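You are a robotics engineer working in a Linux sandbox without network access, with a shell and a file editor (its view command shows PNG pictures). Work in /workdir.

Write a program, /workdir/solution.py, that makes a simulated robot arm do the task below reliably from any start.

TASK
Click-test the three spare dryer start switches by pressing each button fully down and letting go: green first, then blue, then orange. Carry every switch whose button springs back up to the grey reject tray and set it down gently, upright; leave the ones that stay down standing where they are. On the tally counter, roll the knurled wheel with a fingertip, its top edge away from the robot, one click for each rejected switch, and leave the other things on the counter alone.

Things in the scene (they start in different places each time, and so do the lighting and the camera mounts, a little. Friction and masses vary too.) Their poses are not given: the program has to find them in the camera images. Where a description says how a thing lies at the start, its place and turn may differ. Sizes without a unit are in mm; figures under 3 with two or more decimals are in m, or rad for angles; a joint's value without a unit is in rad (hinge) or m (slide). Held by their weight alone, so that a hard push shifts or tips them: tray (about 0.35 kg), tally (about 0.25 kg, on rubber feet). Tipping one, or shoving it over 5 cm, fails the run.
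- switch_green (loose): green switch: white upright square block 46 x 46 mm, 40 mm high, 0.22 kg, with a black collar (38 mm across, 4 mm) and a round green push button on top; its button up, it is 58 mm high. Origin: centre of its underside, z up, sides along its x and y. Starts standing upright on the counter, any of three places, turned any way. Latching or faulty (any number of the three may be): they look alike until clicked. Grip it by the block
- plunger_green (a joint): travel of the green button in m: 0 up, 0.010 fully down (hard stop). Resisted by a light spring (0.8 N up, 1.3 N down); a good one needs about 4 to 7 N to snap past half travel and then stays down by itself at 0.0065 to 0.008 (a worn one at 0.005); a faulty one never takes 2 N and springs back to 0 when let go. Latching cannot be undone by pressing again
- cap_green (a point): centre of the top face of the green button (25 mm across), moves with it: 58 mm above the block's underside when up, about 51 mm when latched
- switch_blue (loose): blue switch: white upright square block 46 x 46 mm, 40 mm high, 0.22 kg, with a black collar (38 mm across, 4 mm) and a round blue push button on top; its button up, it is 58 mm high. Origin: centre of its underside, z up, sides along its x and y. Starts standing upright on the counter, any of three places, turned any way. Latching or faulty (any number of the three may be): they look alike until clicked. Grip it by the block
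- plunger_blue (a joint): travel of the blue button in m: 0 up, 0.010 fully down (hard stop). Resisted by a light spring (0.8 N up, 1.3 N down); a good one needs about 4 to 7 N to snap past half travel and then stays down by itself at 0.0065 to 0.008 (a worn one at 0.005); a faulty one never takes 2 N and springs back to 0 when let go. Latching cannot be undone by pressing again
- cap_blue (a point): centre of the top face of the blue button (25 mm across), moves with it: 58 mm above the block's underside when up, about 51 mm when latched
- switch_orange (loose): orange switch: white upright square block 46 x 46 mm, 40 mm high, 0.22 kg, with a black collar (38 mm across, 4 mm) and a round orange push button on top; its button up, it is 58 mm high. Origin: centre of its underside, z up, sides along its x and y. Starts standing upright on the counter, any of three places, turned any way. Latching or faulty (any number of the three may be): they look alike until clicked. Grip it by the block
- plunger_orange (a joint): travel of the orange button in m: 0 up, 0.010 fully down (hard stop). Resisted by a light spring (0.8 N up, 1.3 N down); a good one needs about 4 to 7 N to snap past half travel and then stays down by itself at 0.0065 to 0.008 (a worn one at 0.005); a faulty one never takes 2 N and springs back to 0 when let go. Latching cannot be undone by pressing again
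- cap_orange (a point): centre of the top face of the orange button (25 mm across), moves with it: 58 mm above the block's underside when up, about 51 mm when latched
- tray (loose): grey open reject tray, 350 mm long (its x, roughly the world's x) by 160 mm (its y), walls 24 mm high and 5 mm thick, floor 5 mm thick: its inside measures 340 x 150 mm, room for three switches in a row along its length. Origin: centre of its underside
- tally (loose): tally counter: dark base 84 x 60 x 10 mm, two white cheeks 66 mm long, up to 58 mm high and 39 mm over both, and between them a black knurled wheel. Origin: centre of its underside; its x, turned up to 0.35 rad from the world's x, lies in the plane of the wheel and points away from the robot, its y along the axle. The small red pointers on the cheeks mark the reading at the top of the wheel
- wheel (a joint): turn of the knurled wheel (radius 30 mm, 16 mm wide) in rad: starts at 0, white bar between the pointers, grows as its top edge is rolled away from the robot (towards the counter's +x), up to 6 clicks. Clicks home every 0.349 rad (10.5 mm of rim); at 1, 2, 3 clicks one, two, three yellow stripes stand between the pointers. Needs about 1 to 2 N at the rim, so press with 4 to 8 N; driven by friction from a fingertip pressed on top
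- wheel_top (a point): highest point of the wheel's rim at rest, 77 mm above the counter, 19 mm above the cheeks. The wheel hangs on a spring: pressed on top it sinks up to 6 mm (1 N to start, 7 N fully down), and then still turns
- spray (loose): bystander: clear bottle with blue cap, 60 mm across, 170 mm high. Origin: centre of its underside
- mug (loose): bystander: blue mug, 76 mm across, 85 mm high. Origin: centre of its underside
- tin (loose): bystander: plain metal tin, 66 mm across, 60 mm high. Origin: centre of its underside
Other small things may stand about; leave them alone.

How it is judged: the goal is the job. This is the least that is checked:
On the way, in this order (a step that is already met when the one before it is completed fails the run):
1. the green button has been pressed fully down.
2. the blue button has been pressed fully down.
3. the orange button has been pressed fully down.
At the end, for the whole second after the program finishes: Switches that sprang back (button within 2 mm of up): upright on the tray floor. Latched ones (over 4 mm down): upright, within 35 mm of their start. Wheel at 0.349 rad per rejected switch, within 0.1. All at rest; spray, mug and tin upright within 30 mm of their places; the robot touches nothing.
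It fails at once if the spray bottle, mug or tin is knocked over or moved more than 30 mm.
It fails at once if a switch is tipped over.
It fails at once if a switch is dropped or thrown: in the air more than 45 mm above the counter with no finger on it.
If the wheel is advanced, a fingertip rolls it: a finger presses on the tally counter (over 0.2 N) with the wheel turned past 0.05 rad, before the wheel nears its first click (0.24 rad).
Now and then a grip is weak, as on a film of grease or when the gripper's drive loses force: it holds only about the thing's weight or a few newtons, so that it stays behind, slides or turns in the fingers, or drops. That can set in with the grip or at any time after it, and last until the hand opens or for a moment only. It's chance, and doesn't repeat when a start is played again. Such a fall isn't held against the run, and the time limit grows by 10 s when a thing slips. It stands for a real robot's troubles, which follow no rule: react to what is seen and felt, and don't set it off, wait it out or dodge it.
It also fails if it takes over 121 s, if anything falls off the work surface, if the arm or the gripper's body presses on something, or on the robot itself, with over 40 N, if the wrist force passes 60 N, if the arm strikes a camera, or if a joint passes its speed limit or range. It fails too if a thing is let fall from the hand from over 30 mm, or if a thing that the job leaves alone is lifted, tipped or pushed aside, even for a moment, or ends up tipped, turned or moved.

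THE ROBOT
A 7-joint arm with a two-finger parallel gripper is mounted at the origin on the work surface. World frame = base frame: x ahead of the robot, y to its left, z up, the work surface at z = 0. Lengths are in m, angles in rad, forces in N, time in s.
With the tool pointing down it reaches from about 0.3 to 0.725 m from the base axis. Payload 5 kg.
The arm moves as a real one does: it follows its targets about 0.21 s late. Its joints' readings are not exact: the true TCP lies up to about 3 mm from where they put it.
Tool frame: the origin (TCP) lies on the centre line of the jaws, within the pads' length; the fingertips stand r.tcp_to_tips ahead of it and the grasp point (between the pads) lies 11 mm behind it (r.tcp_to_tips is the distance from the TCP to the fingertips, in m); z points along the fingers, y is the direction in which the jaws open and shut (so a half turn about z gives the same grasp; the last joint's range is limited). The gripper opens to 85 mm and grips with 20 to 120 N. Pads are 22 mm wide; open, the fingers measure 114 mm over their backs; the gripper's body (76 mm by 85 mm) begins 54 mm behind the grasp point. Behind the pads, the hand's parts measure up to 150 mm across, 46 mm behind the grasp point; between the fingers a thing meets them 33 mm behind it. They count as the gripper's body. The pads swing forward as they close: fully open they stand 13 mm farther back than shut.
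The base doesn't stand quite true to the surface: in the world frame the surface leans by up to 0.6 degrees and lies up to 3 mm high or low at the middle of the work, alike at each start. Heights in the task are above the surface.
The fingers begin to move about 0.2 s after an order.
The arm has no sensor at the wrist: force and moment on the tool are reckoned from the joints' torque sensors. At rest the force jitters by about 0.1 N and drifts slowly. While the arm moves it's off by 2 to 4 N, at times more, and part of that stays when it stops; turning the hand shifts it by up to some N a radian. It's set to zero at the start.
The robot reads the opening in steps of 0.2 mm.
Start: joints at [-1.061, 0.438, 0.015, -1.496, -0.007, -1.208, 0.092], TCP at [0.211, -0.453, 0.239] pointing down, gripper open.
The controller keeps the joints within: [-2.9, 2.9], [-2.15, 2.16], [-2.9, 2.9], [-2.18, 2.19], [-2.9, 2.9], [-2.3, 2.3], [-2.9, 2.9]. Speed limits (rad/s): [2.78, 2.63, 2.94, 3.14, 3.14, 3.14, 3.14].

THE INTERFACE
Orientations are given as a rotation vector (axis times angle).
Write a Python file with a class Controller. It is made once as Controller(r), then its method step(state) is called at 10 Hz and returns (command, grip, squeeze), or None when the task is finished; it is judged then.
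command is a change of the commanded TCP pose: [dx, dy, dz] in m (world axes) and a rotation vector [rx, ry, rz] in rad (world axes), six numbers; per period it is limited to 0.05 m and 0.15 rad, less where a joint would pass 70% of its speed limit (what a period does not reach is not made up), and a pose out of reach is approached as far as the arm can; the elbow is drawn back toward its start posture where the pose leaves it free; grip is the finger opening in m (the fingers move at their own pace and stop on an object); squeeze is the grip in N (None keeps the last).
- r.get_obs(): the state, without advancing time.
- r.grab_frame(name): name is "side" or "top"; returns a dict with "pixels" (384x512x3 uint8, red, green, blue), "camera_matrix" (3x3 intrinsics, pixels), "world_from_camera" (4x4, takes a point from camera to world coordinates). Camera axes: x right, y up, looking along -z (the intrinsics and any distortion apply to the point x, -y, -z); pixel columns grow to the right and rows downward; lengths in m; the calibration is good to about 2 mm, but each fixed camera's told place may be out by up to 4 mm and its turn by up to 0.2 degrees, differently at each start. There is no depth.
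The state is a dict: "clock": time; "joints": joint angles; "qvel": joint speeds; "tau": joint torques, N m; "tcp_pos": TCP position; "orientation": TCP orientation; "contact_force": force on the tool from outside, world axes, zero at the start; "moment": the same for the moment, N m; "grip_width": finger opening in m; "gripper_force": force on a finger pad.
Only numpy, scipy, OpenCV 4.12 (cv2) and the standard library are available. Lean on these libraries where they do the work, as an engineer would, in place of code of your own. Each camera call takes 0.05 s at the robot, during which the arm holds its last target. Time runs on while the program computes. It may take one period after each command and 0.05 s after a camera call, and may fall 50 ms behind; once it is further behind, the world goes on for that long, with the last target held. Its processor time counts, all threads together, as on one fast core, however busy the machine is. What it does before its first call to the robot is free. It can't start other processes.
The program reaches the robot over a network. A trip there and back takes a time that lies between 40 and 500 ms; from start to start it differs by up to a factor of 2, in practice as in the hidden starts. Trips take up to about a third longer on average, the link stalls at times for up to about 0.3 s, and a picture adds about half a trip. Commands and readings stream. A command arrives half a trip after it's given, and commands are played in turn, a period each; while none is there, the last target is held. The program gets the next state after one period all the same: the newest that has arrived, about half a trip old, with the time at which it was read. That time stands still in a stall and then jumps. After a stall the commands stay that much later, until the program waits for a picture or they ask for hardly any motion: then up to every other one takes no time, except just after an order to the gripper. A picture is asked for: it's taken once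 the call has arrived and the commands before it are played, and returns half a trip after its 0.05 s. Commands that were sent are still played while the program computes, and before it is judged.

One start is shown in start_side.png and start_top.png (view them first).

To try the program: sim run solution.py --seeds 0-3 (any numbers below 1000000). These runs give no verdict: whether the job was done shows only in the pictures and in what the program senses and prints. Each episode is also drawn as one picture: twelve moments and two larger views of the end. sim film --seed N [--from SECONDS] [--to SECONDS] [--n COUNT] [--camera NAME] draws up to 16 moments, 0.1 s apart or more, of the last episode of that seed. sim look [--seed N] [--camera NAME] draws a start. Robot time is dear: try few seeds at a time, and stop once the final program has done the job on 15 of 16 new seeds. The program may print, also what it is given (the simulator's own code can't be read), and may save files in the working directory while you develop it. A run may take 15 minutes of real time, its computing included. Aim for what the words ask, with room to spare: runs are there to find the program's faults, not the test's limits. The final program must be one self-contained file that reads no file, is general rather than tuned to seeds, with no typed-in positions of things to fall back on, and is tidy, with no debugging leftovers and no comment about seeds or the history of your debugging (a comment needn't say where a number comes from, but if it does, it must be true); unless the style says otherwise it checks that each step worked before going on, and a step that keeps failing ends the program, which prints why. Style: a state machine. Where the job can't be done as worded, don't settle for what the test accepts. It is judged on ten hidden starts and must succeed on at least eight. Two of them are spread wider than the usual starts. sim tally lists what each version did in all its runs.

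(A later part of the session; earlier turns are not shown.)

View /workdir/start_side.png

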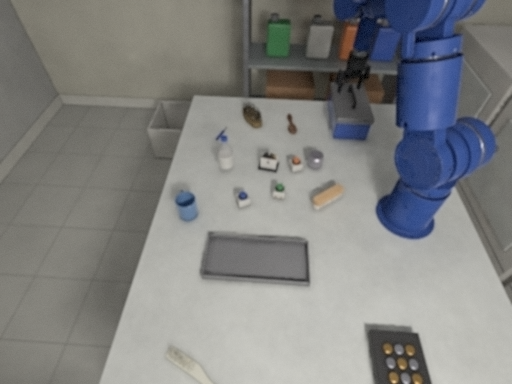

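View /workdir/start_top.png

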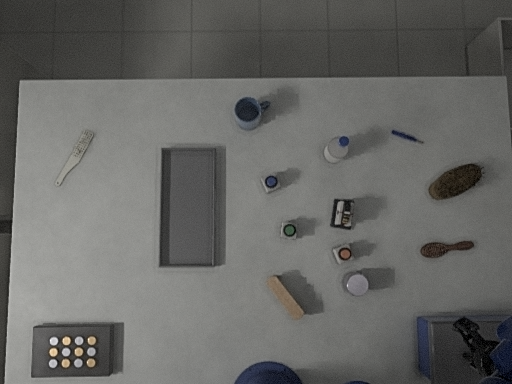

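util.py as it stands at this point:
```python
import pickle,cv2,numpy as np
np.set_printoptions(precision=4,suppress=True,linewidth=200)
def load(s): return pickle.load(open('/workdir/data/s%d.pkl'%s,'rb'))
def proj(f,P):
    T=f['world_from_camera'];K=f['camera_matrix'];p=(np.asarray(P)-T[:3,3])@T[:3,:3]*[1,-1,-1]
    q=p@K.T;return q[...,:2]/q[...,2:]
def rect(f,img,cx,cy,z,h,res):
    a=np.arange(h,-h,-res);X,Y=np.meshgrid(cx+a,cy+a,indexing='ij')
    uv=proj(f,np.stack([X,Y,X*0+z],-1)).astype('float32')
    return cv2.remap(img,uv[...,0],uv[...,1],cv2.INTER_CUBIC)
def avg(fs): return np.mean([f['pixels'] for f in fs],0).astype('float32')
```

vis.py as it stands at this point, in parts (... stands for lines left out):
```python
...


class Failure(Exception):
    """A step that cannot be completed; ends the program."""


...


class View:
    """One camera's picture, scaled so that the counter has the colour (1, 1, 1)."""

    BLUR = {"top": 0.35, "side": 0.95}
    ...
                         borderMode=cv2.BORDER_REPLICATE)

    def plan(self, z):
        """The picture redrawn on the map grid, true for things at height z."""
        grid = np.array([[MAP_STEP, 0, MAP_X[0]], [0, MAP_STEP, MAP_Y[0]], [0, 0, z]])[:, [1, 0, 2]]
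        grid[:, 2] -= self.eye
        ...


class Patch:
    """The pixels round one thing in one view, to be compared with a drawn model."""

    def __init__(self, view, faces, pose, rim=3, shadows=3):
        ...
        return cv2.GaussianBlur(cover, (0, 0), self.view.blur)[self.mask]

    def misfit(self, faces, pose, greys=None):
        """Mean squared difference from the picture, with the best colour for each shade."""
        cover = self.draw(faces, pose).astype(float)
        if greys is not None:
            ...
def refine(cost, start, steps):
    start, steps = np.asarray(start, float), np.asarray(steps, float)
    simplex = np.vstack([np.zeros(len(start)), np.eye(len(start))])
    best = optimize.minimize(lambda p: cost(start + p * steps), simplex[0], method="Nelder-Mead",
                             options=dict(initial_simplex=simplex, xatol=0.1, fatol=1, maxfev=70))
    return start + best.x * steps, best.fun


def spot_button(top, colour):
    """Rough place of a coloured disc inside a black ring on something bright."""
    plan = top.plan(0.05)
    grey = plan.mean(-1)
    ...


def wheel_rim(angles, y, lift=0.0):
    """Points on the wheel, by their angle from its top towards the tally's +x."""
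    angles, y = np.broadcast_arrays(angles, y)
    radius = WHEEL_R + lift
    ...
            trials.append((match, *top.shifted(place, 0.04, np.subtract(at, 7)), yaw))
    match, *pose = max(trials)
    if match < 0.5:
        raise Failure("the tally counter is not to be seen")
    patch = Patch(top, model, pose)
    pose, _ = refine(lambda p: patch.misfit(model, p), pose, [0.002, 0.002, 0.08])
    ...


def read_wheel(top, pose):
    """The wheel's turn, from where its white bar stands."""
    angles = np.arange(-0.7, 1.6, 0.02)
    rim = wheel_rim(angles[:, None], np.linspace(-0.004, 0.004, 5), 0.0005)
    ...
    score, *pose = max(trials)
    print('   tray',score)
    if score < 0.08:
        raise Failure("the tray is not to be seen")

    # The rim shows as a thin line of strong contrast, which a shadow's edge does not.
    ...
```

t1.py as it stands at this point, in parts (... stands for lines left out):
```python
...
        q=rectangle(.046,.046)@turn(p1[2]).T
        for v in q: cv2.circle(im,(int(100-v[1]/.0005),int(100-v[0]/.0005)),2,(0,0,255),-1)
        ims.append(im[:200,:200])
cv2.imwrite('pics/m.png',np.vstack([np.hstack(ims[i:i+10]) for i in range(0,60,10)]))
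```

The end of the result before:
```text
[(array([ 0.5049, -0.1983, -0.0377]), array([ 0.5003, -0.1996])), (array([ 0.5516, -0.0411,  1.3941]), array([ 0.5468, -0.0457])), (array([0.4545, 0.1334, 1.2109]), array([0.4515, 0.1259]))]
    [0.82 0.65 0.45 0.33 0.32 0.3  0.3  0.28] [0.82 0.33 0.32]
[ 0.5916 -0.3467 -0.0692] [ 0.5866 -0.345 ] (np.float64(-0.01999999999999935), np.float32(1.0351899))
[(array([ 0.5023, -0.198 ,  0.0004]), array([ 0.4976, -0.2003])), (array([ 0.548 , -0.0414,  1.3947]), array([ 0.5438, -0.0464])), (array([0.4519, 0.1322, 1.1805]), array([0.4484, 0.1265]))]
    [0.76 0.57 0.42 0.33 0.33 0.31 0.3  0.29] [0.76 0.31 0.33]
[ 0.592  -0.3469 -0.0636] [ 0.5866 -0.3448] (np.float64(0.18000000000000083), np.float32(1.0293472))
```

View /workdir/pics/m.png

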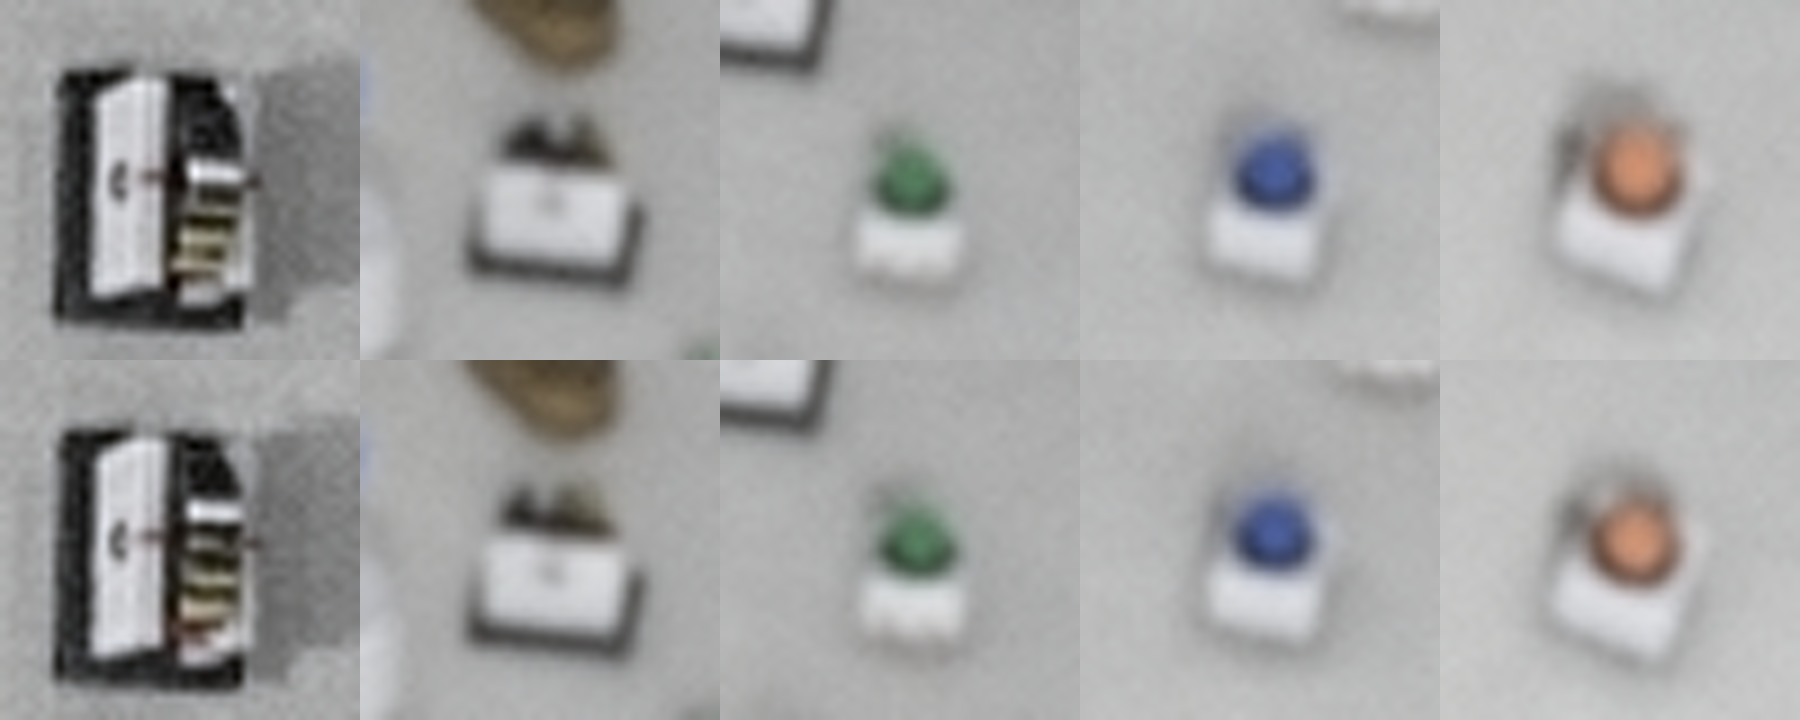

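```bash
cd /workdir; cat > solution.py <<'E'
"""Click-test three dryer switches, carry the faulty ones to the tray and count them on the tally.

Things are found by fitting drawn models to the two camera pictures.  Heights, and whether a
button springs back, are felt with the finger pads.  The job is a state machine (see Controller).
"""
import cv2
import numpy as np
from scipy import ndimage, optimize, sparse
from scipy.sparse.csgraph import dijkstra
from scipy.spatial.transform import Rotation

cv2.setNumThreads(1)

COLOURS = ("green", "blue", "orange")

# Sizes of the things, m and rad.
BLOCK, BLOCK_H, COLLAR_R, COLLAR_H = 0.046, 0.040, 0.019, 0.044
CAP_R, CAP_H, TRAVEL = 0.0125, 0.058, 0.010
TRAY_L, TRAY_W, TRAY_H, TRAY_WALL, TRAY_FLOOR = 0.350, 0.160, 0.024, 0.005, 0.005
WHEEL_R, WHEEL_TOP, CHEEK_H, CLICK = 0.030, 0.077, 0.058, 0.349
BOTTLE_R, BOTTLE_H, MUG_R, MUG_H, TIN_R, TIN_H = 0.030, 0.170, 0.038, 0.085, 0.033, 0.060
CLUTTER_H = 0.050       # height assumed for things that are seen but not known

# The hand and its use.
PERIOD = 0.1
SQUEEZE = 20.0
GRIP_Z = 0.019          # TCP above the underside of a gripped switch
RELEASE_GAP = 0.064
PAD_TOUCH = 0.15        # N on a pad that counts as a touch
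WHEEL_DEPTH = 0.0038    # how far the wheel is pressed in, which takes about 5 N
ATTEMPTS = 4


class Failure(Exception):
    """A step that cannot be completed; ends the program."""


# ------------------------------------------------------------------ geometry

def turn(yaw):
    c, s = np.cos(yaw), np.sin(yaw)
    return np.array([[c, -s], [s, c]])


def placed(points, pose):
    """Points of a thing's own frame in the world, for a pose (x, y, yaw)."""
    points = np.array(points, float)
    points[..., :2] = points[..., :2] @ turn(pose[2]).T + pose[:2]
    return points


def rectangle(length, width):
    return np.array([[1, 1], [-1, 1], [-1, -1], [1, -1]]) * [length / 2, width / 2]


def circle(radius, n=12):
    a = np.arange(n) * 2 * np.pi / n
    return radius * np.c_[np.cos(a), np.sin(a)]


def line(start, end, spacing):
    return np.linspace(start, end, int(np.linalg.norm(np.subtract(end, start)) / spacing) + 2)


def outline(corners, spacing=0.010):
    return np.concatenate([line(a, b, spacing)[1:] for a, b in zip(corners, np.roll(corners, 1, 0))])


def at_height(xy, z):
    xy = np.asarray(xy, float)
    return np.concatenate([xy, np.full(xy.shape[:-1] + (1,), z)], -1)


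def bearing(place):
    return np.arctan2(place[1], place[0])


def nearest_twin(yaw, to):
    """The same grasp, turned by half turns to lie closest to a given yaw."""
    return to + (yaw - to + np.pi / 2) % np.pi - np.pi / 2


# ------------------------------------------------------------------ pictures

MAP_STEP = 0.002
MAP_X = np.arange(0.16, 0.90, MAP_STEP)
MAP_Y = np.arange(-0.52, 0.56, MAP_STEP)
MAP_XY = np.stack(np.meshgrid(MAP_X, MAP_Y, indexing="ij"), -1)
MAP_RANGE = np.linalg.norm(MAP_XY, axis=-1)
IN_REACH = (MAP_RANGE > 0.27) & (MAP_RANGE < 0.78) & (MAP_XY[..., 0] > 0.24)


class View:
    """One camera's picture, scaled so that the counter has the colour (1, 1, 1)."""

    BLUR = {"top": 0.35, "side": 0.95}      # pixels

    def __init__(self, name, frame):
        self.blur = self.BLUR[name]
        pose = np.asarray(frame["world_from_camera"])
        self.eye = pose[:3, 3]
        self.matrix = frame["camera_matrix"] @ np.diag([1, -1, -1]) @ pose[:3, :3].T
        self.image = frame["pixels"].astype(np.float32)
        self.image /= np.median(self.sample(at_height(MAP_XY[::4, ::4], 0))[IN_REACH[::4, ::4]], axis=0)

    def project(self, points):
        q = (points - self.eye) @ self.matrix.T
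        return q[..., :2] / q[..., 2:]

    def locate(self, pixel, z):
        """The place at height z that shows at a pixel."""
        ray = np.linalg.solve(self.matrix, [*pixel, 1])
        return (self.eye + ray * (z - self.eye[2]) / ray[2])[:2]

    def sample(self, points):
        uv = self.project(points).astype(np.float32)
        return cv2.remap(self.image, uv[..., 0], uv[..., 1], cv2.INTER_LINEAR,
                         borderMode=cv2.BORDER_REPLICATE)

    def plan(self, z):
        """The picture redrawn on the map grid, true for things at height z."""
        grid = np.array([[0, MAP_STEP, MAP_X[0]], [MAP_STEP, 0, MAP_Y[0]], [0, 0, z]])
        grid[:, 2] -= self.eye
        return cv2.warpPerspective(self.image, self.matrix @ grid, (len(MAP_Y), len(MAP_X)),
                                   flags=cv2.INTER_LINEAR | cv2.WARP_INVERSE_MAP,
                                   borderMode=cv2.BORDER_REPLICATE)


def grey_of(image):
    return (image[..., 0] + image[..., 1] + image[..., 2]) / 3


def tint(image, colour):
    red, green, blue = np.moveaxis(image, -1, 0)
    if colour == "green":
        return green - np.maximum(red, blue)
    if colour == "blue":
        return blue - np.maximum(red, green)
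    return red - green


def ring_mean(plan, inner, outer):
    n = int(outer / MAP_STEP) + 1
    radius = np.hypot(*np.mgrid[-n:n + 1, -n:n + 1]) * MAP_STEP
    kernel = ((radius >= inner) & (radius <= outer)).astype(np.float32)
    return cv2.filter2D(plan, -1, kernel / kernel.sum())


def peak(score):
    index = np.unravel_index(np.argmax(score), score.shape)
    return MAP_XY[index].copy(), float(score[index])


def away_from(places, distance):
    keep = np.ones(MAP_RANGE.shape, bool)
    for place in places:
        keep &= (MAP_X[:, None] - place[0]) ** 2 + (MAP_Y - place[1]) ** 2 > distance ** 2
    return keep


def inside_tray(points, tray, margin):
    local = (np.asarray(points) - tray[:2]) @ turn(tray[2])
    return ((np.abs(local[..., 0]) < TRAY_L / 2 - margin) & (np.abs(local[..., 1]) < TRAY_W / 2 - margin))


# ------------------------------------------------------------------ model fitting
# A model is a list of (shade, face), drawn in order.  A face is a convex polygon, anticlockwise
# seen from outside.  Faces with the same shade share one colour; shade 0 is the background.

def prism(corners, bottom, top, side_shades, top_shade):
    low, high = at_height(corners, bottom), at_height(corners, top)
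    sides = [(shade, np.array([low[i - 1], low[i], high[i], high[i - 1]]))
             for i, shade in enumerate(side_shades)]
    return sides + [(top_shade, high)]


def switch_model(floor, depth):
    """The block, and the round parts on it."""
    block = prism(rectangle(BLOCK, BLOCK), floor, floor + BLOCK_H, (1, 2, 3, 4), 5)
    collar = prism(circle(COLLAR_R), floor + BLOCK_H, floor + COLLAR_H, [6] * 12, 6)
    cap = prism(circle(CAP_R), floor + COLLAR_H, floor + CAP_H - depth, [7] * 12, 8)
    return block, collar + cap


def wheel_rim(angles, y):
    """Points on the wheel, by their angle from its top towards the tally's +x."""
    angles, y = np.broadcast_arrays(angles, y)
    return np.stack([WHEEL_R * np.sin(angles), y, WHEEL_TOP + WHEEL_R * (np.cos(angles) - 1)], -1)


def tally_model():
    def band(start, end, shade):
        return shade, wheel_rim([start, end, end, start], [-0.008, -0.008, 0.008, 0.008])

    far, near = (prism(rectangle(0.066, 0.008) + [0, y], 0.010, CHEEK_H, [2] * 4, 3)
                 for y in (-0.0155, 0.0155))
    steps = np.linspace(-1.4, 1.4, 8)
    wheel = [(4, wheel_rim(steps, 0.008)), (4, wheel_rim(steps[::-1], -0.008))]
    wheel += [band(a, b, 4) for a, b in zip(steps, steps[1:])]
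    wheel += [band(-0.09, 0.09, 5)] + [band(-k * CLICK - 0.14, -k * CLICK + 0.14, 6) for k in (1, 2, 3)]
    return prism(rectangle(0.084, 0.060), 0, 0.010, [1] * 4, 1) + far + wheel + near


TALLY_GREYS = np.array([0.9, 0.25, 1.05, 1.05, 0.2, 1.2, 0.45], np.float32)     # by shade


class Patch:
    """The pixels round one thing in one view, to be compared with a drawn model."""

    FINE = 4        # drawn points per pixel, each way

    def __init__(self, view, model, pose, rim=4):
        self.view = view
        uv = self.corners(model, pose)
        size = np.array(view.image.shape[1::-1])
        self.origin = np.clip(uv.min(0).astype(int) - rim - 1, 0, size - 8)
        end = np.clip(uv.max(0).astype(int) + rim + 3, self.origin + 8, size)
        self.shape = tuple((end - self.origin)[::-1])
        body = np.zeros(self.shape, np.uint8)
        cv2.fillConvexPoly(body, cv2.convexHull(np.round(uv - self.origin).astype(np.int32)), 1)
        self.mask = ndimage.distance_transform_edt(body == 0) <= rim
        self.pixels = view.image[self.origin[1]:end[1], self.origin[0]:end[0]][self.mask]
        # The background varies with direction from the thing, because of its shadow.
        rows, cols = np.indices(self.shape)
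        angle = np.arctan2(rows - self.shape[0] / 2, cols - self.shape[1] / 2)[self.mask]
        self.ground = np.stack([np.ones_like(angle)] + [
            wave(k * angle) for k in (1, 2, 3) for wave in (np.cos, np.sin)], 1)

    def corners(self, model, pose):
        return self.view.project(placed(np.concatenate([face for _, face in model]), pose))

    def draw(self, model, pose):
        """The share of each pixel that each shade covers."""
        shades = np.zeros(np.multiply(self.shape, self.FINE), np.uint8)
        uv = (self.corners(model, pose) - self.origin + 0.5) * self.FINE - 0.5
        uv, start = np.round(uv * 16).astype(np.int32), 0
        for shade, face in model:
            polygon = uv[start:start + len(face)]
            start += len(face)
            if cv2.contourArea(polygon, oriented=True) < 0:
                cv2.fillConvexPoly(shades, polygon, shade, shift=4)
        count = max(shade for shade, _ in model) + 1
        cover = cv2.resize(np.eye(count, dtype=np.float32).take(shades, 0), self.shape[::-1],
                           interpolation=cv2.INTER_AREA)
        return cv2.GaussianBlur(cover, (0, 0), self.view.blur)

    def misfit(self, model, pose):
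        """Mean squared difference from the picture, with the best colour for each shade."""
        cover = self.draw(model, pose)[self.mask]
        basis = np.c_[cover[:, 1:], cover[:, :1] * self.ground]
        normal = basis.T @ basis + 0.01 * np.eye(basis.shape[1])
        colours = np.linalg.solve(normal, basis.T @ (self.pixels - 1))
        return np.mean((basis @ colours + 1 - self.pixels) ** 2)


def refine(cost, start, steps):
    start, steps = np.asarray(start, float), np.asarray(steps, float)
    simplex = np.vstack([np.zeros(len(start)), np.eye(len(start))])
    best = optimize.minimize(lambda p: cost(start + p * steps), simplex[0], method="Nelder-Mead",
                             options=dict(initial_simplex=simplex, xatol=0.1, fatol=1, maxfev=70))
    return start + best.x * steps


# ------------------------------------------------------------------ finding things

def spot_button(top, colour):
    """Rough place of a coloured disc inside a black ring on something bright."""
    plan = top.plan(0.05)
    grey, hue = grey_of(plan), tint(plan, colour)
    disc = ring_mean(hue, 0, 0.009)
    disc = np.minimum(disc, disc - ring_mean(hue, 0.021, 0.025))
    ring = ring_mean(grey, 0.021, 0.025) - ring_mean(grey, 0.014, 0.017)
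    place, score = peak(np.clip(disc, 0, 0.15) * np.clip(ring, 0, None) * IN_REACH)
    if score < 0.03:
        raise Failure(f"the {colour} switch is not to be seen standing upright")
    return place


def fit_switch(top, side, place, floor=0.0):
    """Pose of a switch as the top camera has it, and its place as the side camera has it."""
    block, knob = switch_model(floor, 0.0)
    model, patches, places = block + knob, [], []
    for view, step in ((top, 0.002), (side, 0.004)):
        patch = Patch(view, model, [*place, 0])
        place = refine(lambda p: patch.misfit(knob, [*p, 0]), place, [step] * 2)
        patches.append(patch)
        places.append(place)
    yaw = min(np.arange(12) * np.pi / 24, key=lambda yaw: sum(
        np.log(patch.misfit(model, [*place, yaw])) for patch, place in zip(patches, places)))
    pose = refine(lambda p: patches[0].misfit(model, p), [*places[0], yaw], [0.001, 0.001, 0.05])
    return pose, refine(lambda p: patches[1].misfit(model, [*p, pose[2]]), places[1], [0.002] * 2)


def spot_tally(top, free):
    """Rough pose of the tally: the dark and bright spot that looks most like its model."""
    grey = grey_of(top.plan(0.03))
    dark, bright = (ring_mean(mask.astype(np.float32), 0, 0.04) for mask in (grey < 0.45, grey > 0.8))
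    likely = dark * np.minimum(bright, 0.15) * IN_REACH * free
    picture, model, trials = grey_of(top.image), tally_model(), []
    for _ in range(4):
        place, _ = peak(likely)
        likely *= away_from([place], 0.05)
        patch = Patch(top, model, [*place, 0], rim=3)
        size = np.array(patch.shape[::-1])
        around = cv2.getRectSubPix(picture, size + 20, patch.origin + (size - 1) / 2)
        for yaw in np.arange(-0.9, 0.91, 0.2):
            template = patch.draw(model, [*place, yaw]) @ TALLY_GREYS
            _, match, _, at = cv2.minMaxLoc(cv2.matchTemplate(around, template, cv2.TM_CCOEFF_NORMED))
            trials.append((match, *top.locate(top.project(at_height(place, 0.04)) + at - 10, 0.04), yaw))
    match, *pose = max(trials)
    if match < 0.55:
        raise Failure("the tally counter is not to be seen")
    return pose


def fit_tally(top, side, pose):
    """Pose of the tally as the top camera has it, and its place as the side camera has it."""
    model = tally_model()
    patch = Patch(top, model, pose, rim=3)
    pose = refine(lambda p: patch.misfit(model, p), pose, [0.002, 0.002, 0.08])
    patch = Patch(side, model, pose)
    return pose, refine(lambda p: patch.misfit(model, [*p, pose[2]]), pose[:2], [0.004] * 2)


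def read_wheel(top, pose):
    """The wheel's turn, from where its white bar stands."""
    angles = np.arange(-0.7, 1.5, 0.01)
    seen = top.sample(placed(wheel_rim(angles[:, None], np.linspace(-0.004, 0.004, 5)), pose))
    white = ndimage.gaussian_filter1d(seen.min(-1).mean(1), 4)
    return angles[np.argmax(white)]


def find_tray(top):
    """Pose of the tray: a dark rectangle, then made exact on the lines of its rim."""
    grey = grey_of(top.plan(TRAY_H))
    coarse = np.clip(grey[::3, ::3], 0.5, 0.95)
    offsets = np.stack(np.mgrid[-36:37, -32:33], -1) * 3 * MAP_STEP
    trials = []
    for yaw in np.arange(-0.6, 0.61, 0.05):
        out = (np.abs(offsets @ turn(yaw)) - [TRAY_L / 2, TRAY_W / 2]).max(-1)
        inner, outer = (out < 0) & (out > -0.03), (out > 0) & (out < 0.016)
        kernel = (outer / outer.sum() - inner / inner.sum()).astype(np.float32)
        _, score, _, (j, i) = cv2.minMaxLoc(cv2.filter2D(coarse, -1, kernel))
        trials.append((score, MAP_X[3 * i], MAP_Y[3 * j], yaw))
    score, *pose = max(trials)
    if score < 0.06:
        raise Failure("the tray is not to be seen")
    lines = cv2.GaussianBlur(np.abs(cv2.Laplacian(cv2.GaussianBlur(grey, (0, 0), 1), -1)), (0, 0), 1.2)
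    rim = outline(rectangle(TRAY_L - TRAY_WALL, TRAY_W - TRAY_WALL))

    def faintness(pose):
        cells = (placed(rim, pose) - MAP_XY[0, 0]) / MAP_STEP
        return -np.sqrt(ndimage.map_coordinates(lines, cells.T, order=1)).mean()

    shifts = np.arange(-0.016, 0.017, 0.004)
    pose = min((np.add(pose, [dx, dy, turned]) for dx in shifts for dy in shifts
                for turned in (-0.04, -0.02, 0, 0.02, 0.04)), key=faintness)
    return refine(faintness, pose, [0.002, 0.002, 0.01])


def find_bottle(top, side, free):
    """The blue disc that both cameras place at the height of the bottle's cap."""
    scores = []
    for view, z in ((top, BOTTLE_H), (side, BOTTLE_H - 0.007)):
        blue = tint(view.plan(z), "blue")
        scores.append(np.clip(ring_mean(blue, 0, 0.011) - ring_mean(blue, 0.020, 0.028), 0, None))
    return peak(scores[0] * cv2.dilate(scores[1], np.ones((9, 9), np.uint8)) * free)[0]


def find_mug(top, free):
    """Places of the mug and of its handle."""
    def blueness(image):
        return (image[..., 2] - image[..., 0]) / (grey_of(image) + 0.1)

    blue = np.clip(blueness(top.plan(MUG_H - 0.01)), 0, 0.2)
    place, _ = peak((ring_mean(blue, 0, MUG_R) - ring_mean(blue, MUG_R + 0.006, MUG_R + 0.02)) * free)
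    ring = place + circle(MUG_R + 0.018, 48)
    blue = ndimage.gaussian_filter1d(blueness(top.sample(at_height(ring, 0.06)[None])[0]), 1, mode="wrap")
    return place, ring[np.argmax(blue)]


def find_tin(top, side, free):
    """The round edge of the size of the tin's lid that both cameras place at its height."""
    def roundness(view):
        grey = cv2.GaussianBlur(grey_of(view.plan(TIN_H)), (0, 0), 0.8)
        dx, dy = cv2.Sobel(grey, -1, 0, 1, scale=1 / 8), cv2.Sobel(grey, -1, 1, 0, scale=1 / 8)
        score = np.zeros_like(grey)
        for c, s in circle(1.0, 24)[:12].astype(np.float32):
            edge = np.clip(np.abs(dx * c + dy * s) - np.abs(dx * s - dy * c), -0.015, 0.015)
            shift = np.round(np.array([c, s]) * TIN_R / MAP_STEP).astype(int)
            score += np.roll(edge, shift, (0, 1)) + np.roll(edge, -shift, (0, 1))
        return cv2.GaussianBlur(score, (0, 0), 1)

    return peak((roundness(top) + 0.5 * cv2.dilate(roundness(side), np.ones((9, 9), np.uint8))) * free)[0]


def find_clutter(top, free):
    """Points on whatever else differs from the counter by more than a shadow does."""
    plan = cv2.GaussianBlur(top.plan(CLUTTER_H / 2), (0, 0), 1.5)
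    grey = grey_of(plan)
    coloured = np.abs(plan[..., 0] - plan[..., 2]) + np.abs(plan[..., 0] - plan[..., 1]) > 0.2
    odd = (coloured | (grey < 0.3) | (grey > 1.4)) & free & (MAP_RANGE < 0.82)
    odd = ndimage.binary_opening(odd[::2, ::2], np.ones((2, 2)))[::2, ::2]
    return MAP_XY[::4, ::4][odd & ~ndimage.binary_erosion(odd)]


class Scene:
    """Where everything stands.  Poses are (x, y, yaw)."""

    def __init__(self, top, side):
        fits = [fit_switch(top, side, spot_button(top, colour)) for colour in COLOURS]
        tray = find_tray(top)
        free = (MAP_RANGE > 0.25) & (MAP_XY[..., 0] > 0.24) & ~inside_tray(MAP_XY, tray, -0.012)
        free &= away_from([pose for pose, _ in fits], 0.045)
        bottle = find_bottle(top, side, free)
        mug, handle = find_mug(top, free)
        free &= away_from([bottle, mug], 0.055)
        fits.append(fit_tally(top, side, spot_tally(top, free)))
        self.tally_seen = fits[-1][0]
        self.wheel_zero = read_wheel(top, self.tally_seen)
        free &= away_from([self.tally_seen], 0.06)
        tin = find_tin(top, side, free)
        clutter = find_clutter(top, free & away_from([tin, handle], 0.04) & away_from([bottle], 0.08))

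        # Both cameras are a little out, independently, so the truth most likely lies between them.
        # The side camera counts for less along y, which it sees foreshortened.
        gap = np.median([place - pose[:2] for pose, place in fits], axis=0)
        self.shift = np.append(np.clip(gap, -0.012, 0.012) * [0.45, 0.3], 0)
        self.switches = {colour: pose + self.shift for colour, (pose, _) in zip(COLOURS, fits)}
        self.tray, self.tally = tray + self.shift, self.tally_seen + self.shift
        self.fixed = np.concatenate([
            at_height(outline(placed(rectangle(TRAY_L, TRAY_W), tray)), TRAY_H),
            at_height(bottle + circle(BOTTLE_R, 20), BOTTLE_H),
            at_height(mug + circle(MUG_R, 24), MUG_H),
            at_height(handle + circle(0.012, 8), MUG_H - 0.005),
            at_height(tin + circle(TIN_R, 20), TIN_H),
            at_height(clutter, CLUTTER_H)]) + self.shift

    def floor(self, place):
        return TRAY_FLOOR if inside_tray(place[:2], self.tray, 0) else 0.0

    def in_tray(self, colour):
        return inside_tray(self.switches[colour][:2], self.tray, TRAY_WALL + BLOCK / 2 - 0.002)

    def look_for_switch(self, top, side, colour):
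        place = spot_button(top, colour)
        self.switches[colour] = fit_switch(top, side, place, self.floor(place))[0] + self.shift

    def obstacles(self, but=None):
        """Points along the upper edges of everything, save the named switch or the "tally"."""
        parts = [self.fixed]
        if but != "tally":
            for length, width, z in ((0.084, 0.060, 0.010), (0.066, 0.039, CHEEK_H), (0.050, 0.016, WHEEL_TOP)):
                parts.append(at_height(outline(placed(rectangle(length, width), self.tally)), z))
        for colour, pose in self.switches.items():
            if colour != but:
                floor = self.floor(pose)
                parts.append(at_height(outline(placed(rectangle(BLOCK, BLOCK), pose)), floor + COLLAR_H))
                parts.append(at_height(pose[:2] + circle(CAP_R, 8), floor + CAP_H))
        return np.concatenate(parts)


# ------------------------------------------------------------------ keeping clear

def hand_boxes(opening, loaded=False):
    """The hand as boxes reaching upwards: half size along tool x and y, and underside above the TCP."""
    boxes = [(0.012, opening / 2 + 0.0145, -0.008),         # fingers
             (0.019, opening / 2 + 0.025, 0.028),           # their links
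             (0.019, 0.063 + 0.14 * opening, 0.050),        # knuckles
             (0.040, 0.043, 0.063),                         # body
             (0.060, 0.060, 0.140)]                         # wrist
    return boxes + [(BLOCK / 2, BLOCK / 2, -GRIP_Z)] * loaded


def clearance(points, places, z, yaw, boxes):
    """Distance from the hand to the nearest obstacle, for each of some TCP places."""
    places = np.atleast_2d(places)
    c, s = np.cos(np.reshape(yaw, (-1, 1))), np.sin(np.reshape(yaw, (-1, 1)))
    nearest = np.full(len(places), 0.1)
    for half_x, half_y, underside in boxes:
        gap = np.maximum(z + underside - points[:, 2], 0)
        near = gap < 0.035
        if near.any():
            dx, dy = points[near, 0] - places[:, :1], points[near, 1] - places[:, 1:2]
            out_x = np.maximum(np.abs(dx * c + dy * s) - half_x, 0)
            out_y = np.maximum(np.abs(dy * c - dx * s) - half_y, 0)
            nearest = np.minimum(nearest, np.sqrt((out_x ** 2 + out_y ** 2 + gap[near] ** 2).min(1)))
    return nearest


def plan_route(points, start, goal, z, yaw, boxes):
    """Corners of a level route that keeps clear of the obstacles, or None."""
    step, wanted = 0.0125, 0.025
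    low, high = np.minimum(start, goal) - 0.15, np.maximum(start, goal) + 0.15
    grid = np.stack(np.meshgrid(*(np.arange(a, b, step) for a, b in zip(low, high)), indexing="ij"), -1)
    cells = grid.reshape(-1, 2)

    def room(places):
        # What passes well below the load is no obstacle at all.
        return clearance(points[points[:, 2] > z - GRIP_Z - 0.012], places, z, yaw, boxes)

    free = room(cells)
    least = min(0.012, *(0.7 * room([start, goal])))
    reach = np.linalg.norm(cells, axis=1)
    usable = (free > least) & (reach > 0.3) & (reach < max(0.73, np.linalg.norm(start) + step))
    toll = 1 + 8 * np.clip(1 - free / wanted, 0, None)
    index = np.arange(len(cells)).reshape(grid.shape[:2])
    a, b = np.concatenate([[p.ravel(), q.ravel()] for p, q in (
        (index[1:], index[:-1]), (index[:, 1:], index[:, :-1]),
        (index[1:, 1:], index[:-1, :-1]), (index[1:, :-1], index[:-1, 1:]))], axis=1)
    a, b = a[usable[a] & usable[b]], b[usable[a] & usable[b]]
    cost = np.linalg.norm(cells[a] - cells[b], axis=1) * (toll[a] + toll[b]) / 2
    first, last = (np.argmin(np.linalg.norm(cells - end, axis=1) + ~usable) for end in (start, goal))
    total, previous = dijkstra(sparse.csr_matrix((cost, (a, b)), shape=(len(cells),) * 2),
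                               directed=False, indices=last, return_predecessors=True)
    if total[first] > np.linalg.norm(goal - start) * 2 + 0.25 or np.linalg.norm(cells[first] - start) > 0.02:
        return None
    chain = [first]
    while chain[-1] != last:
        chain.append(previous[chain[-1]])
    path = np.vstack([start, cells[chain[1:-1]], goal])

    # Straighten the path wherever that brings it no closer to anything.
    free, corners, i = np.minimum(room(path), wanted), [start], 0
    while i < len(path) - 1:
        i = next(j for j in range(len(path) - 1, i, -1) if j == i + 1 or
                 room(line(path[i], path[j], 0.008)).min() >= 0.9 * free[i:j + 1].min())
        corners.append(path[i])
    return np.array(corners)


# ------------------------------------------------------------------ motion

class Arm:
    """Streams motion commands.  Each move is a generator that yields one command a period."""

    def __init__(self, state):
        self.state = state
        self.target = np.array(state["tcp_pos"], float)
        self.attitude = Rotation.from_rotvec(state["orientation"])
        self.yaw = bearing(self.attitude.apply([1, 0, 0]))
        self.opening = state["grip_width"]

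    @property
    def position(self):
        return np.asarray(self.state["tcp_pos"])

    @property
    def pad_force(self):
        return self.state["gripper_force"]

    @property
    def support(self):
        return self.state["contact_force"][2]

    def command(self, target, yaw=None):
        self.yaw = self.yaw if yaw is None else yaw
        attitude = Rotation.from_euler("xz", [np.pi, self.yaw])
        change = np.r_[target - self.target, (attitude * self.attitude.inv()).as_rotvec()]
        self.target, self.attitude = np.array(target, float), attitude
        return change, self.opening, SQUEEZE

    def command_height(self, z):
        return self.command(at_height(self.target[:2], z))

    def wait(self, seconds):
        for _ in range(round(seconds / PERIOD)):
            yield self.command(self.target)

    def until(self, condition, seconds):
        """Hold still until a condition holds; tells whether it did."""
        for _ in range(round(seconds / PERIOD)):
            if condition():
                return True
            yield self.command(self.target)
        return condition()

    def arrive(self, tolerance=0.003):
        """Wait until the readings have caught up with the commands."""
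        if not (yield from self.until(lambda: np.linalg.norm(self.position - self.target) < tolerance, 3.0)):
            if np.linalg.norm(self.position - self.target) > 0.008:
                raise Failure(f"the arm does not get to {self.target.round(3)}")

    @staticmethod
    def ease(distance, speed, acceleration, turned=0.0):
        """Shares of a move, one a period, starting and ending at rest."""
        seconds = max(1.5 * distance / speed, np.sqrt(6 * distance / acceleration), 1.1 * turned, 0.2)
        u = np.linspace(0, 1, int(np.ceil(seconds / PERIOD)) + 1)[1:]
        return u * u * (3 - 2 * u)

    def follow(self, corners, speed=0.3, acceleration=1.2):
        """Move along straight lines through the corners."""
        corners = np.vstack([self.target, corners])
        along = np.r_[0, np.cumsum(np.linalg.norm(np.diff(corners, axis=0), axis=1))]
        for u in self.ease(along[-1], speed, acceleration):
            yield self.command([np.interp(u * along[-1], along, axis) for axis in corners.T])

    def to_height(self, z, speed=0.3, acceleration=1.2):
        if abs(z - self.target[2]) > 1e-4:
            yield from self.follow([at_height(self.target[:2], z)], speed, acceleration)

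    def arc(self, place, yaw):
        """Places and yaws, one a period, of a move that swings round the base."""
        start = np.array([np.linalg.norm(self.target[:2]), bearing(self.target), self.yaw])
        change = [np.linalg.norm(place), bearing(place), yaw] - start
        length = np.hypot(change[0], change[1] * (start[0] + change[0] / 2))
        turned = max(abs(change[1]), abs(change[2]), abs(change[2] - change[1]))
        radius, angle, yaws = (start + np.outer(self.ease(length, 0.55, 1.5, turned), change)).T
        return radius[:, None] * np.c_[np.cos(angle), np.sin(angle)], yaws

    def travel(self, points, place, z, yaw):
        """Go to a pose over the top of everything on the way."""
        places, yaws = self.arc(place, yaw)
        boxes = hand_boxes(max(self.opening, self.state["grip_width"]))
        level = next((level for level in np.arange(0.085, 0.21, 0.015)
                      if clearance(points, places, level, yaws, boxes).min() > 0.018), 0.21)
        yield from self.to_height(max(level, self.target[2]))
        heights = np.linspace(self.target[2], max(level, z), len(places))
        for place, height, yaw in zip(places, heights, yaws):
            yield self.command(at_height(place, height), yaw)
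        yield from self.to_height(z)

    def feel_down(self, touching, lowest, speed, lead):
        """Sink until a touch shows; gives the height where it began, or None.

        Readings come late, so the target is never more than `lead` below the last one.
        """
        clear, waited = self.position[2], 0
        while not touching():
            clear = self.position[2]
            z = min(self.target[2], max(self.target[2] - speed * PERIOD, clear - lead, lowest))
            waited = waited + 1 if self.target[2] - z < 1e-5 else 0
            if waited > 20:
                return None
            yield self.command_height(z)
        return min((clear + self.position[2]) / 2, self.position[2] + 0.0006)


# ------------------------------------------------------------------ the job

class Controller:
    """The state machine.  A state is a generator of commands that returns the next state.

    survey -> click (three times) -> choose
    choose -> pick -> carry -> set_down -> choose       for each switch that sprang back
    choose -> roll -> inspect                           once they are all in the tray
    pick, carry -> recover -> inspect                   when a grip fails
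    inspect -> choose, or the end when the pictures show the job done
    """

    def __init__(self, r):
        self.robot = r
        self.arm = self.scene = self.home = None
        self.untested = list(COLOURS)
        self.rejects = []
        self.levels = {}        # height of the counter in the arm's readings, felt at each switch
        self.wheel = 0.0        # turn of the wheel, as last seen or rolled
        self.wheel_z = None     # TCP height at which the fingertips meet the wheel
        self.held = self.route = self.carry_z = self.grip_width = None
        self.attempts = {}
        self.machine = self.run()

    def step(self, state):
        if self.arm is None:
            self.arm = Arm(state)
            self.home = self.arm.target.copy(), self.arm.yaw
        self.arm.state = state
        return next(self.machine, None)

    def run(self):
        state = self.survey
        try:
            while state:
                state = yield from state()
        except Failure as failure:
            self.say(f"stopping: {failure}")
            yield from self.withdraw()

    def say(self, text):
        print(f"{self.arm.state['clock']:5.1f} s  {text}")

    def attempt(self, step):
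        self.attempts[step] = self.attempts.get(step, 0) + 1
        if self.attempts[step] > ATTEMPTS:
            raise Failure(f"{ATTEMPTS} attempts to {step} have failed")

    def views(self):
        return [View(name, self.robot.grab_frame(name)) for name in ("top", "side")]

    def level(self, place):
        """Height of the counter near a place, from the nearest buttons touched so far."""
        if not self.levels:
            return 0.0
        weights = [1 / (np.linalg.norm(np.subtract(at, place[:2])) + 0.01) ** 2 for at in self.levels]
        return np.average(list(self.levels.values()), weights=weights)

    def withdraw(self):
        if self.arm.opening == 0 and self.held is None and self.arm.target[2] < 0.1:
            yield from self.arm.to_height(0.1)
        yield from self.arm.wait(0.5)

    # --- states

    def survey(self):
        while self.scene is None:
            self.attempt("find the things")
            try:
                self.scene = Scene(*self.views())
            except Failure as failure:
                self.say(failure)
                yield from self.arm.wait(0.2)
        return self.click

    def click(self):
        """Press the next button to its stop, then feel whether it follows the fingers back up."""
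        arm, colour = self.arm, self.untested[0]
        self.attempt(f"press the {colour} button")
        place = self.scene.switches[colour][:2]
        expected = self.level(place) + CAP_H + self.robot.tcp_to_tips
        yaws = bearing(place) + np.radians(np.arange(-90, 91, 15))
        room = clearance(self.scene.obstacles(but=colour), [place] * len(yaws), expected - TRAVEL,
                         yaws, hand_boxes(0))
        yaw = yaws[np.argmax(np.minimum(room, 0.03) - 0.002 * np.abs(yaws - arm.yaw))]
        arm.opening = 0.0
        yield from arm.travel(self.scene.obstacles(), place, expected + (0.006 if self.levels else 0.010), yaw)
        yield from arm.until(lambda: arm.position[2] < arm.target[2] + 0.012, 3.0)
        touch = yield from arm.feel_down(lambda: arm.pad_force > PAD_TOUCH, expected - 0.009, 0.008, 0.008)
        if touch is None:
            self.say(f"the {colour} button was not felt")
            yield from self.look_again([colour])
            return self.click

        def depth():
            return touch - arm.position[2]

        def at_stop():
            return depth() > TRAVEL - 0.002 and arm.pad_force > 2.0

        yield from arm.to_height(touch - TRAVEL - 0.0006, speed=0.015)
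        pressed = yield from arm.until(at_stop, 1.3)
        while not pressed and arm.pad_force < 8 and arm.target[2] > touch - TRAVEL - 0.004:
            yield arm.command_height(arm.target[2] - 0.0007)
            pressed = yield from arm.until(at_stop, 0.7)
        if not pressed:
            self.say(f"the {colour} button did not go down to its stop")
            yield from self.look_again([colour])
            return self.click

        # A latched button stays at least 5 mm down, so just below the top only a sprung one is felt.
        yield from arm.to_height(touch - 0.002, speed=0.04)
        if not (yield from arm.until(lambda: depth() < 0.004, 3.0)):
            raise Failure(f"the hand does not come back up from the {colour} button")
        sprang_back = yield from arm.until(lambda: arm.pad_force > PAD_TOUCH, 0.2)
        self.say(f"{colour} " + ("sprang back" if sprang_back else "latched"))
        if sprang_back:
            self.rejects.append(colour)
        self.levels[tuple(place)] = touch - CAP_H - self.robot.tcp_to_tips
        self.untested.pop(0)
        return self.click if self.untested else self.choose

    def choose(self):
        """Take the reject nearest the tray first, which clears the way for the others."""
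        yield from ()
        waiting = [colour for colour in self.rejects if not self.scene.in_tray(colour)]
        if waiting:
            self.held = max(waiting, key=lambda colour: self.scene.switches[colour][1])
            return self.pick
        return self.roll if abs(self.wheel - CLICK * len(self.rejects)) > CLICK / 4 else self.inspect

    def pick(self):
        arm, colour = self.arm, self.held
        self.attempt(f"carry the {colour} switch")
        pose = self.scene.switches[colour]
        yaw, opening = self.plan_grip(colour)
        self.route, self.carry_z = self.plan_carry(colour, yaw)
        yield from arm.to_height(max(arm.target[2], 0.085))
        arm.opening = opening
        yield from arm.travel(self.scene.obstacles(), pose[:2], 0.085, yaw)
        yield from arm.until(lambda: arm.state["grip_width"] > opening - 0.004, 2.0)
        yield from arm.to_height(self.level(pose) + self.scene.floor(pose) + GRIP_Z, speed=0.1)
        yield from arm.wait(0.2)
        arm.opening = 0.0
        yield from arm.until(lambda: arm.pad_force > SQUEEZE / 2 and self.has_block(), 2.5)
        if not self.has_block():
            self.say(f"the fingers did not close on the {colour} block")
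            return self.let_go
        return self.carry

    def carry(self):
        """Lift the switch and take it along its route, watching the grip all the way."""
        arm = self.arm
        z = self.level(self.route[0]) + self.carry_z

        def moves():
            yield from arm.to_height(z, speed=0.1, acceleration=0.5)
            yield from arm.until(lambda: arm.position[2] > z - 0.012, 3.0)
            for corner in self.route[1:]:
                yield from arm.follow([at_height(corner, z)], speed=0.25, acceleration=0.8)
            yield from arm.arrive(0.02)

        for command in moves():
            yield command
            if not self.has_block():
                self.say(f"the {self.held} switch slipped")
                return self.recover
        return self.set_down

    def recover(self):
        """After a slip, put down whatever still hangs in the fingers."""
        arm = self.arm
        yield from arm.arrive()
        yield from arm.wait(0.3)
        if arm.state["grip_width"] < CAP_R:
            return self.let_go
        return self.let_go

    def set_down(self):
        arm, colour = self.arm, self.held
        place = arm.target[:2]
        expected = self.level(place) + self.scene.floor(place) + GRIP_Z
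        yield from arm.to_height(expected + 0.003, speed=0.06, acceleration=0.3)
        before = arm.support
        yield from arm.until(lambda: arm.position[2] < arm.target[2] + 0.002, 2.0)
        touch = yield from arm.feel_down(lambda: arm.support > before + 5, expected - 0.008, 0.003, 0.0022)
        if touch is None or not self.has_block():
            self.say(f"the {colour} switch was not felt to land")
            return self.let_go
        yield arm.command_height(touch)
        yield from self.release()
        self.scene.switches[colour] = np.array([*place, arm.yaw])
        self.say(f"{colour} is set down")
        return self.choose

    def let_go(self):
        yield from self.release()
        return self.inspect

    def roll(self):
        """Roll the wheel towards the number of rejects, two clicks at most in a stroke."""
        arm, tally = self.arm, self.scene.tally
        self.attempt("set the tally")
        forward = turn(tally[2])[:, 0]
        expected = self.level(tally) + WHEEL_TOP + self.robot.tcp_to_tips
        yaws = [nearest_twin(tally[2] + quarter, bearing(tally)) for quarter in (0, np.pi / 2)]
        room = [clearance(self.scene.obstacles(but="tally"), tally[:2] + np.outer([-0.012, 0.012], forward),
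                          expected - WHEEL_DEPTH, yaw, hand_boxes(0)).min() for yaw in yaws]
        lengthwise = room[0] > 0.010 or room[0] > room[1]
        yaw, most = (yaws[0], 2) if lengthwise else (yaws[1], 1)
        goal = CLICK * len(self.rejects)
        strokes = max(1, int(np.ceil(abs(goal - self.wheel) / CLICK / most - 0.2)))
        yield from arm.to_height(max(arm.target[2], 0.085))
        arm.opening = 0.0
        for left in range(strokes, 0, -1):
            reading = goal - np.sign(goal - self.wheel) * (left - 1) * CLICK
            stroke = (reading - self.wheel) * WHEEL_R * forward
            start = tally[:2] - stroke / 2
            if left == strokes:
                yield from arm.travel(self.scene.obstacles(), start, expected + 0.006, yaw)
            else:
                yield from arm.follow([at_height(start, arm.target[2])])
            if self.wheel_z is None:
                yield from arm.until(lambda: arm.position[2] < arm.target[2] + 0.008
                                     and arm.state["grip_width"] < 0.002, 3.0)
                self.wheel_z = yield from arm.feel_down(lambda: arm.pad_force > PAD_TOUCH,
                                                        expected - 0.008, 0.005, WHEEL_DEPTH)
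                if self.wheel_z is None:
                    self.say("the wheel was not felt")
                    return self.inspect
            yield from arm.to_height(self.wheel_z - WHEEL_DEPTH, speed=0.02)
            yield from arm.until(lambda: arm.pad_force > 1.8, 1.5)
            yield from arm.follow([arm.target + at_height(stroke, 0)], speed=0.02)
            yield from arm.wait(0.4)
            yield from arm.to_height(self.wheel_z + 0.006, speed=0.03)
            self.wheel = reading
        return self.inspect

    def inspect(self):
        """Stand clear and check the switches and the tally in the pictures."""
        self.attempts["inspect"] = 0
        top, side = yield from self.look_again(self.rejects)
        scene = self.scene
        scene.tally_seen, _ = fit_tally(top, side, scene.tally_seen)
        scene.tally = scene.tally_seen + scene.shift
        self.wheel = read_wheel(top, scene.tally_seen) - scene.wheel_zero
        in_tray = [colour for colour in self.rejects if scene.in_tray(colour)]
        self.say(f"seen: tally at {self.wheel / CLICK:.2f} clicks, in the tray: {', '.join(in_tray) or 'none'}")
        if in_tray == self.rejects and abs(self.wheel - CLICK * len(self.rejects)) <= CLICK / 4:
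            self.say("done")
            return None
        return self.choose

    # --- shared steps

    def look_again(self, colours):
        """Go back to the start pose, out of the cameras' way, and find some switches afresh."""
        place, yaw = self.home
        yield from self.arm.to_height(max(self.arm.target[2], 0.2))
        yield from self.arm.travel(self.scene.obstacles(), place[:2], place[2], yaw)
        top, side = self.views()
        for colour in colours:
            self.scene.look_for_switch(top, side, colour)
        return top, side

    def has_block(self):
        return abs(self.arm.state["grip_width"] - BLOCK) < 0.004

    def release(self):
        arm = self.arm
        arm.opening = RELEASE_GAP
        if not (yield from arm.until(lambda: arm.state["grip_width"] > BLOCK + 0.006, 3.0)):
            raise Failure("the fingers do not open")
        self.held = None
        yield from arm.to_height(max(arm.target[2], 0.085))

    def plan_grip(self, colour):
        """Yaw and opening that leave the most room round the fingers."""
        pose, points = self.scene.switches[colour], self.scene.obstacles(but=colour)
        middle = (bearing(pose) + bearing(self.scene.tray)) / 2
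        options = []
        for yaw in (nearest_twin(pose[2] + quarter, middle) for quarter in (0, np.pi / 2)):
            for opening in (0.066, 0.072, 0.078):
                room = clearance(points, pose[:2], GRIP_Z, yaw, hand_boxes(opening))[0]
                merit = min(room, (opening - BLOCK) / 2) + 0.1 * min(room, 0.03) - 0.001 * abs(yaw - middle)
                options.append((merit, room, yaw, opening))
        _, room, yaw, opening = max(options)
        if room <= 0:
            raise Failure(f"there is no room for the fingers round the {colour} switch")
        return yaw, opening

    def plan_carry(self, colour, yaw):
        """A free spot in the tray, and the lowest route to it."""
        points, tray = self.scene.obstacles(but=colour), self.scene.tray
        spots = placed(np.stack(np.mgrid[-0.12:0.121:0.01, -0.03:0.031:0.01], -1).reshape(-1, 2), tray)
        room = clearance(points, spots, TRAY_FLOOR + GRIP_Z, yaw, hand_boxes(RELEASE_GAP, loaded=True))
        reach = np.linalg.norm(spots, axis=1)
        merit = 20 * np.minimum(room, 0.025) - reach - 10 * np.abs(reach - np.clip(reach, 0.36, 0.72))
        if room[np.argmax(merit)] < 0.008:
            raise Failure("there is no free spot in the tray")
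        start, goal = self.scene.switches[colour][:2], spots[np.argmax(merit)]
        for lift in (TRAY_H + 0.016, TIN_H + 0.018, MUG_H + 0.018, BOTTLE_H + 0.018):
            route = plan_route(points, start, goal, lift + GRIP_Z, yaw, hand_boxes(BLOCK, loaded=True))
            if route is not None:
                return route, lift + GRIP_Z
        raise Failure(f"there is no way to the tray for the {colour} switch")
E
cat > t4.py <<'E'
from util import *
from solution import *
import time,sys
ims=[]
seeds=list(range(20)) if len(sys.argv)<2 else [int(a) for a in sys.argv[1:]]
for s in seeds:
    d=load(s);t=time.process_time();top=View('top',d['top'][0]);side=View('side',d['side'][0])
    sc=Scene(top,side);print(s,'%.2f'%(time.process_time()-t),sc.shift,sc.wheel_zero.round(2),len(sc.fixed))
    im=cv2.resize(cv2.cvtColor(np.clip(top.image*170,0,255).astype('uint8'),cv2.COLOR_RGB2BGR),None,fx=1.5,fy=1.5,interpolation=cv2.INTER_CUBIC)
    px=lambda P:np.round((top.project(P-sc.shift)+.5)*1.5-.5).astype('int32')
    for u in px(sc.obstacles()): cv2.circle(im,tuple(map(int,u)),1,(0,0,255),-1)
    c=Controller(None);c.scene=sc
    for col in sorted(COLOURS,key=lambda k:-sc.switches[k][1])[::1 if s%2 else -1]:
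        t=time.process_time()
        yaw,op=c.plan_grip(col);room=clearance(sc.obstacles(col),sc.switches[col][:2],GRIP_Z,yaw,hand_boxes(op))
        r,z=c.plan_carry(col,yaw);print('   ',col,'%.2f'%yaw,op,room,len(r),round(z-GRIP_Z,3),np.linalg.norm(r[-1]).round(3),'%.2f'%(time.process_time()-t))
        cv2.polylines(im,[px(at_height(r,.04))],False,(0,255,0),1)
        for b in hand_boxes(BLOCK,True)[::5]: cv2.polylines(im,[px(at_height(placed(rectangle(2*b[0],2*b[1]),[*r[-1],yaw]),.03))],True,(255,0,0),1)
        sc.switches[col]=np.array([*r[-1],yaw])
    ims.append(im[110:500,160:660])
while len(ims)%4: ims.append(ims[0]*0)
cv2.imwrite('pics/m.png',np.vstack([np.hstack(ims[i:i+4]) for i in range(0,len(ims),4)]))
E
OMP_NUM_THREADS=1 python3 t4.py
```

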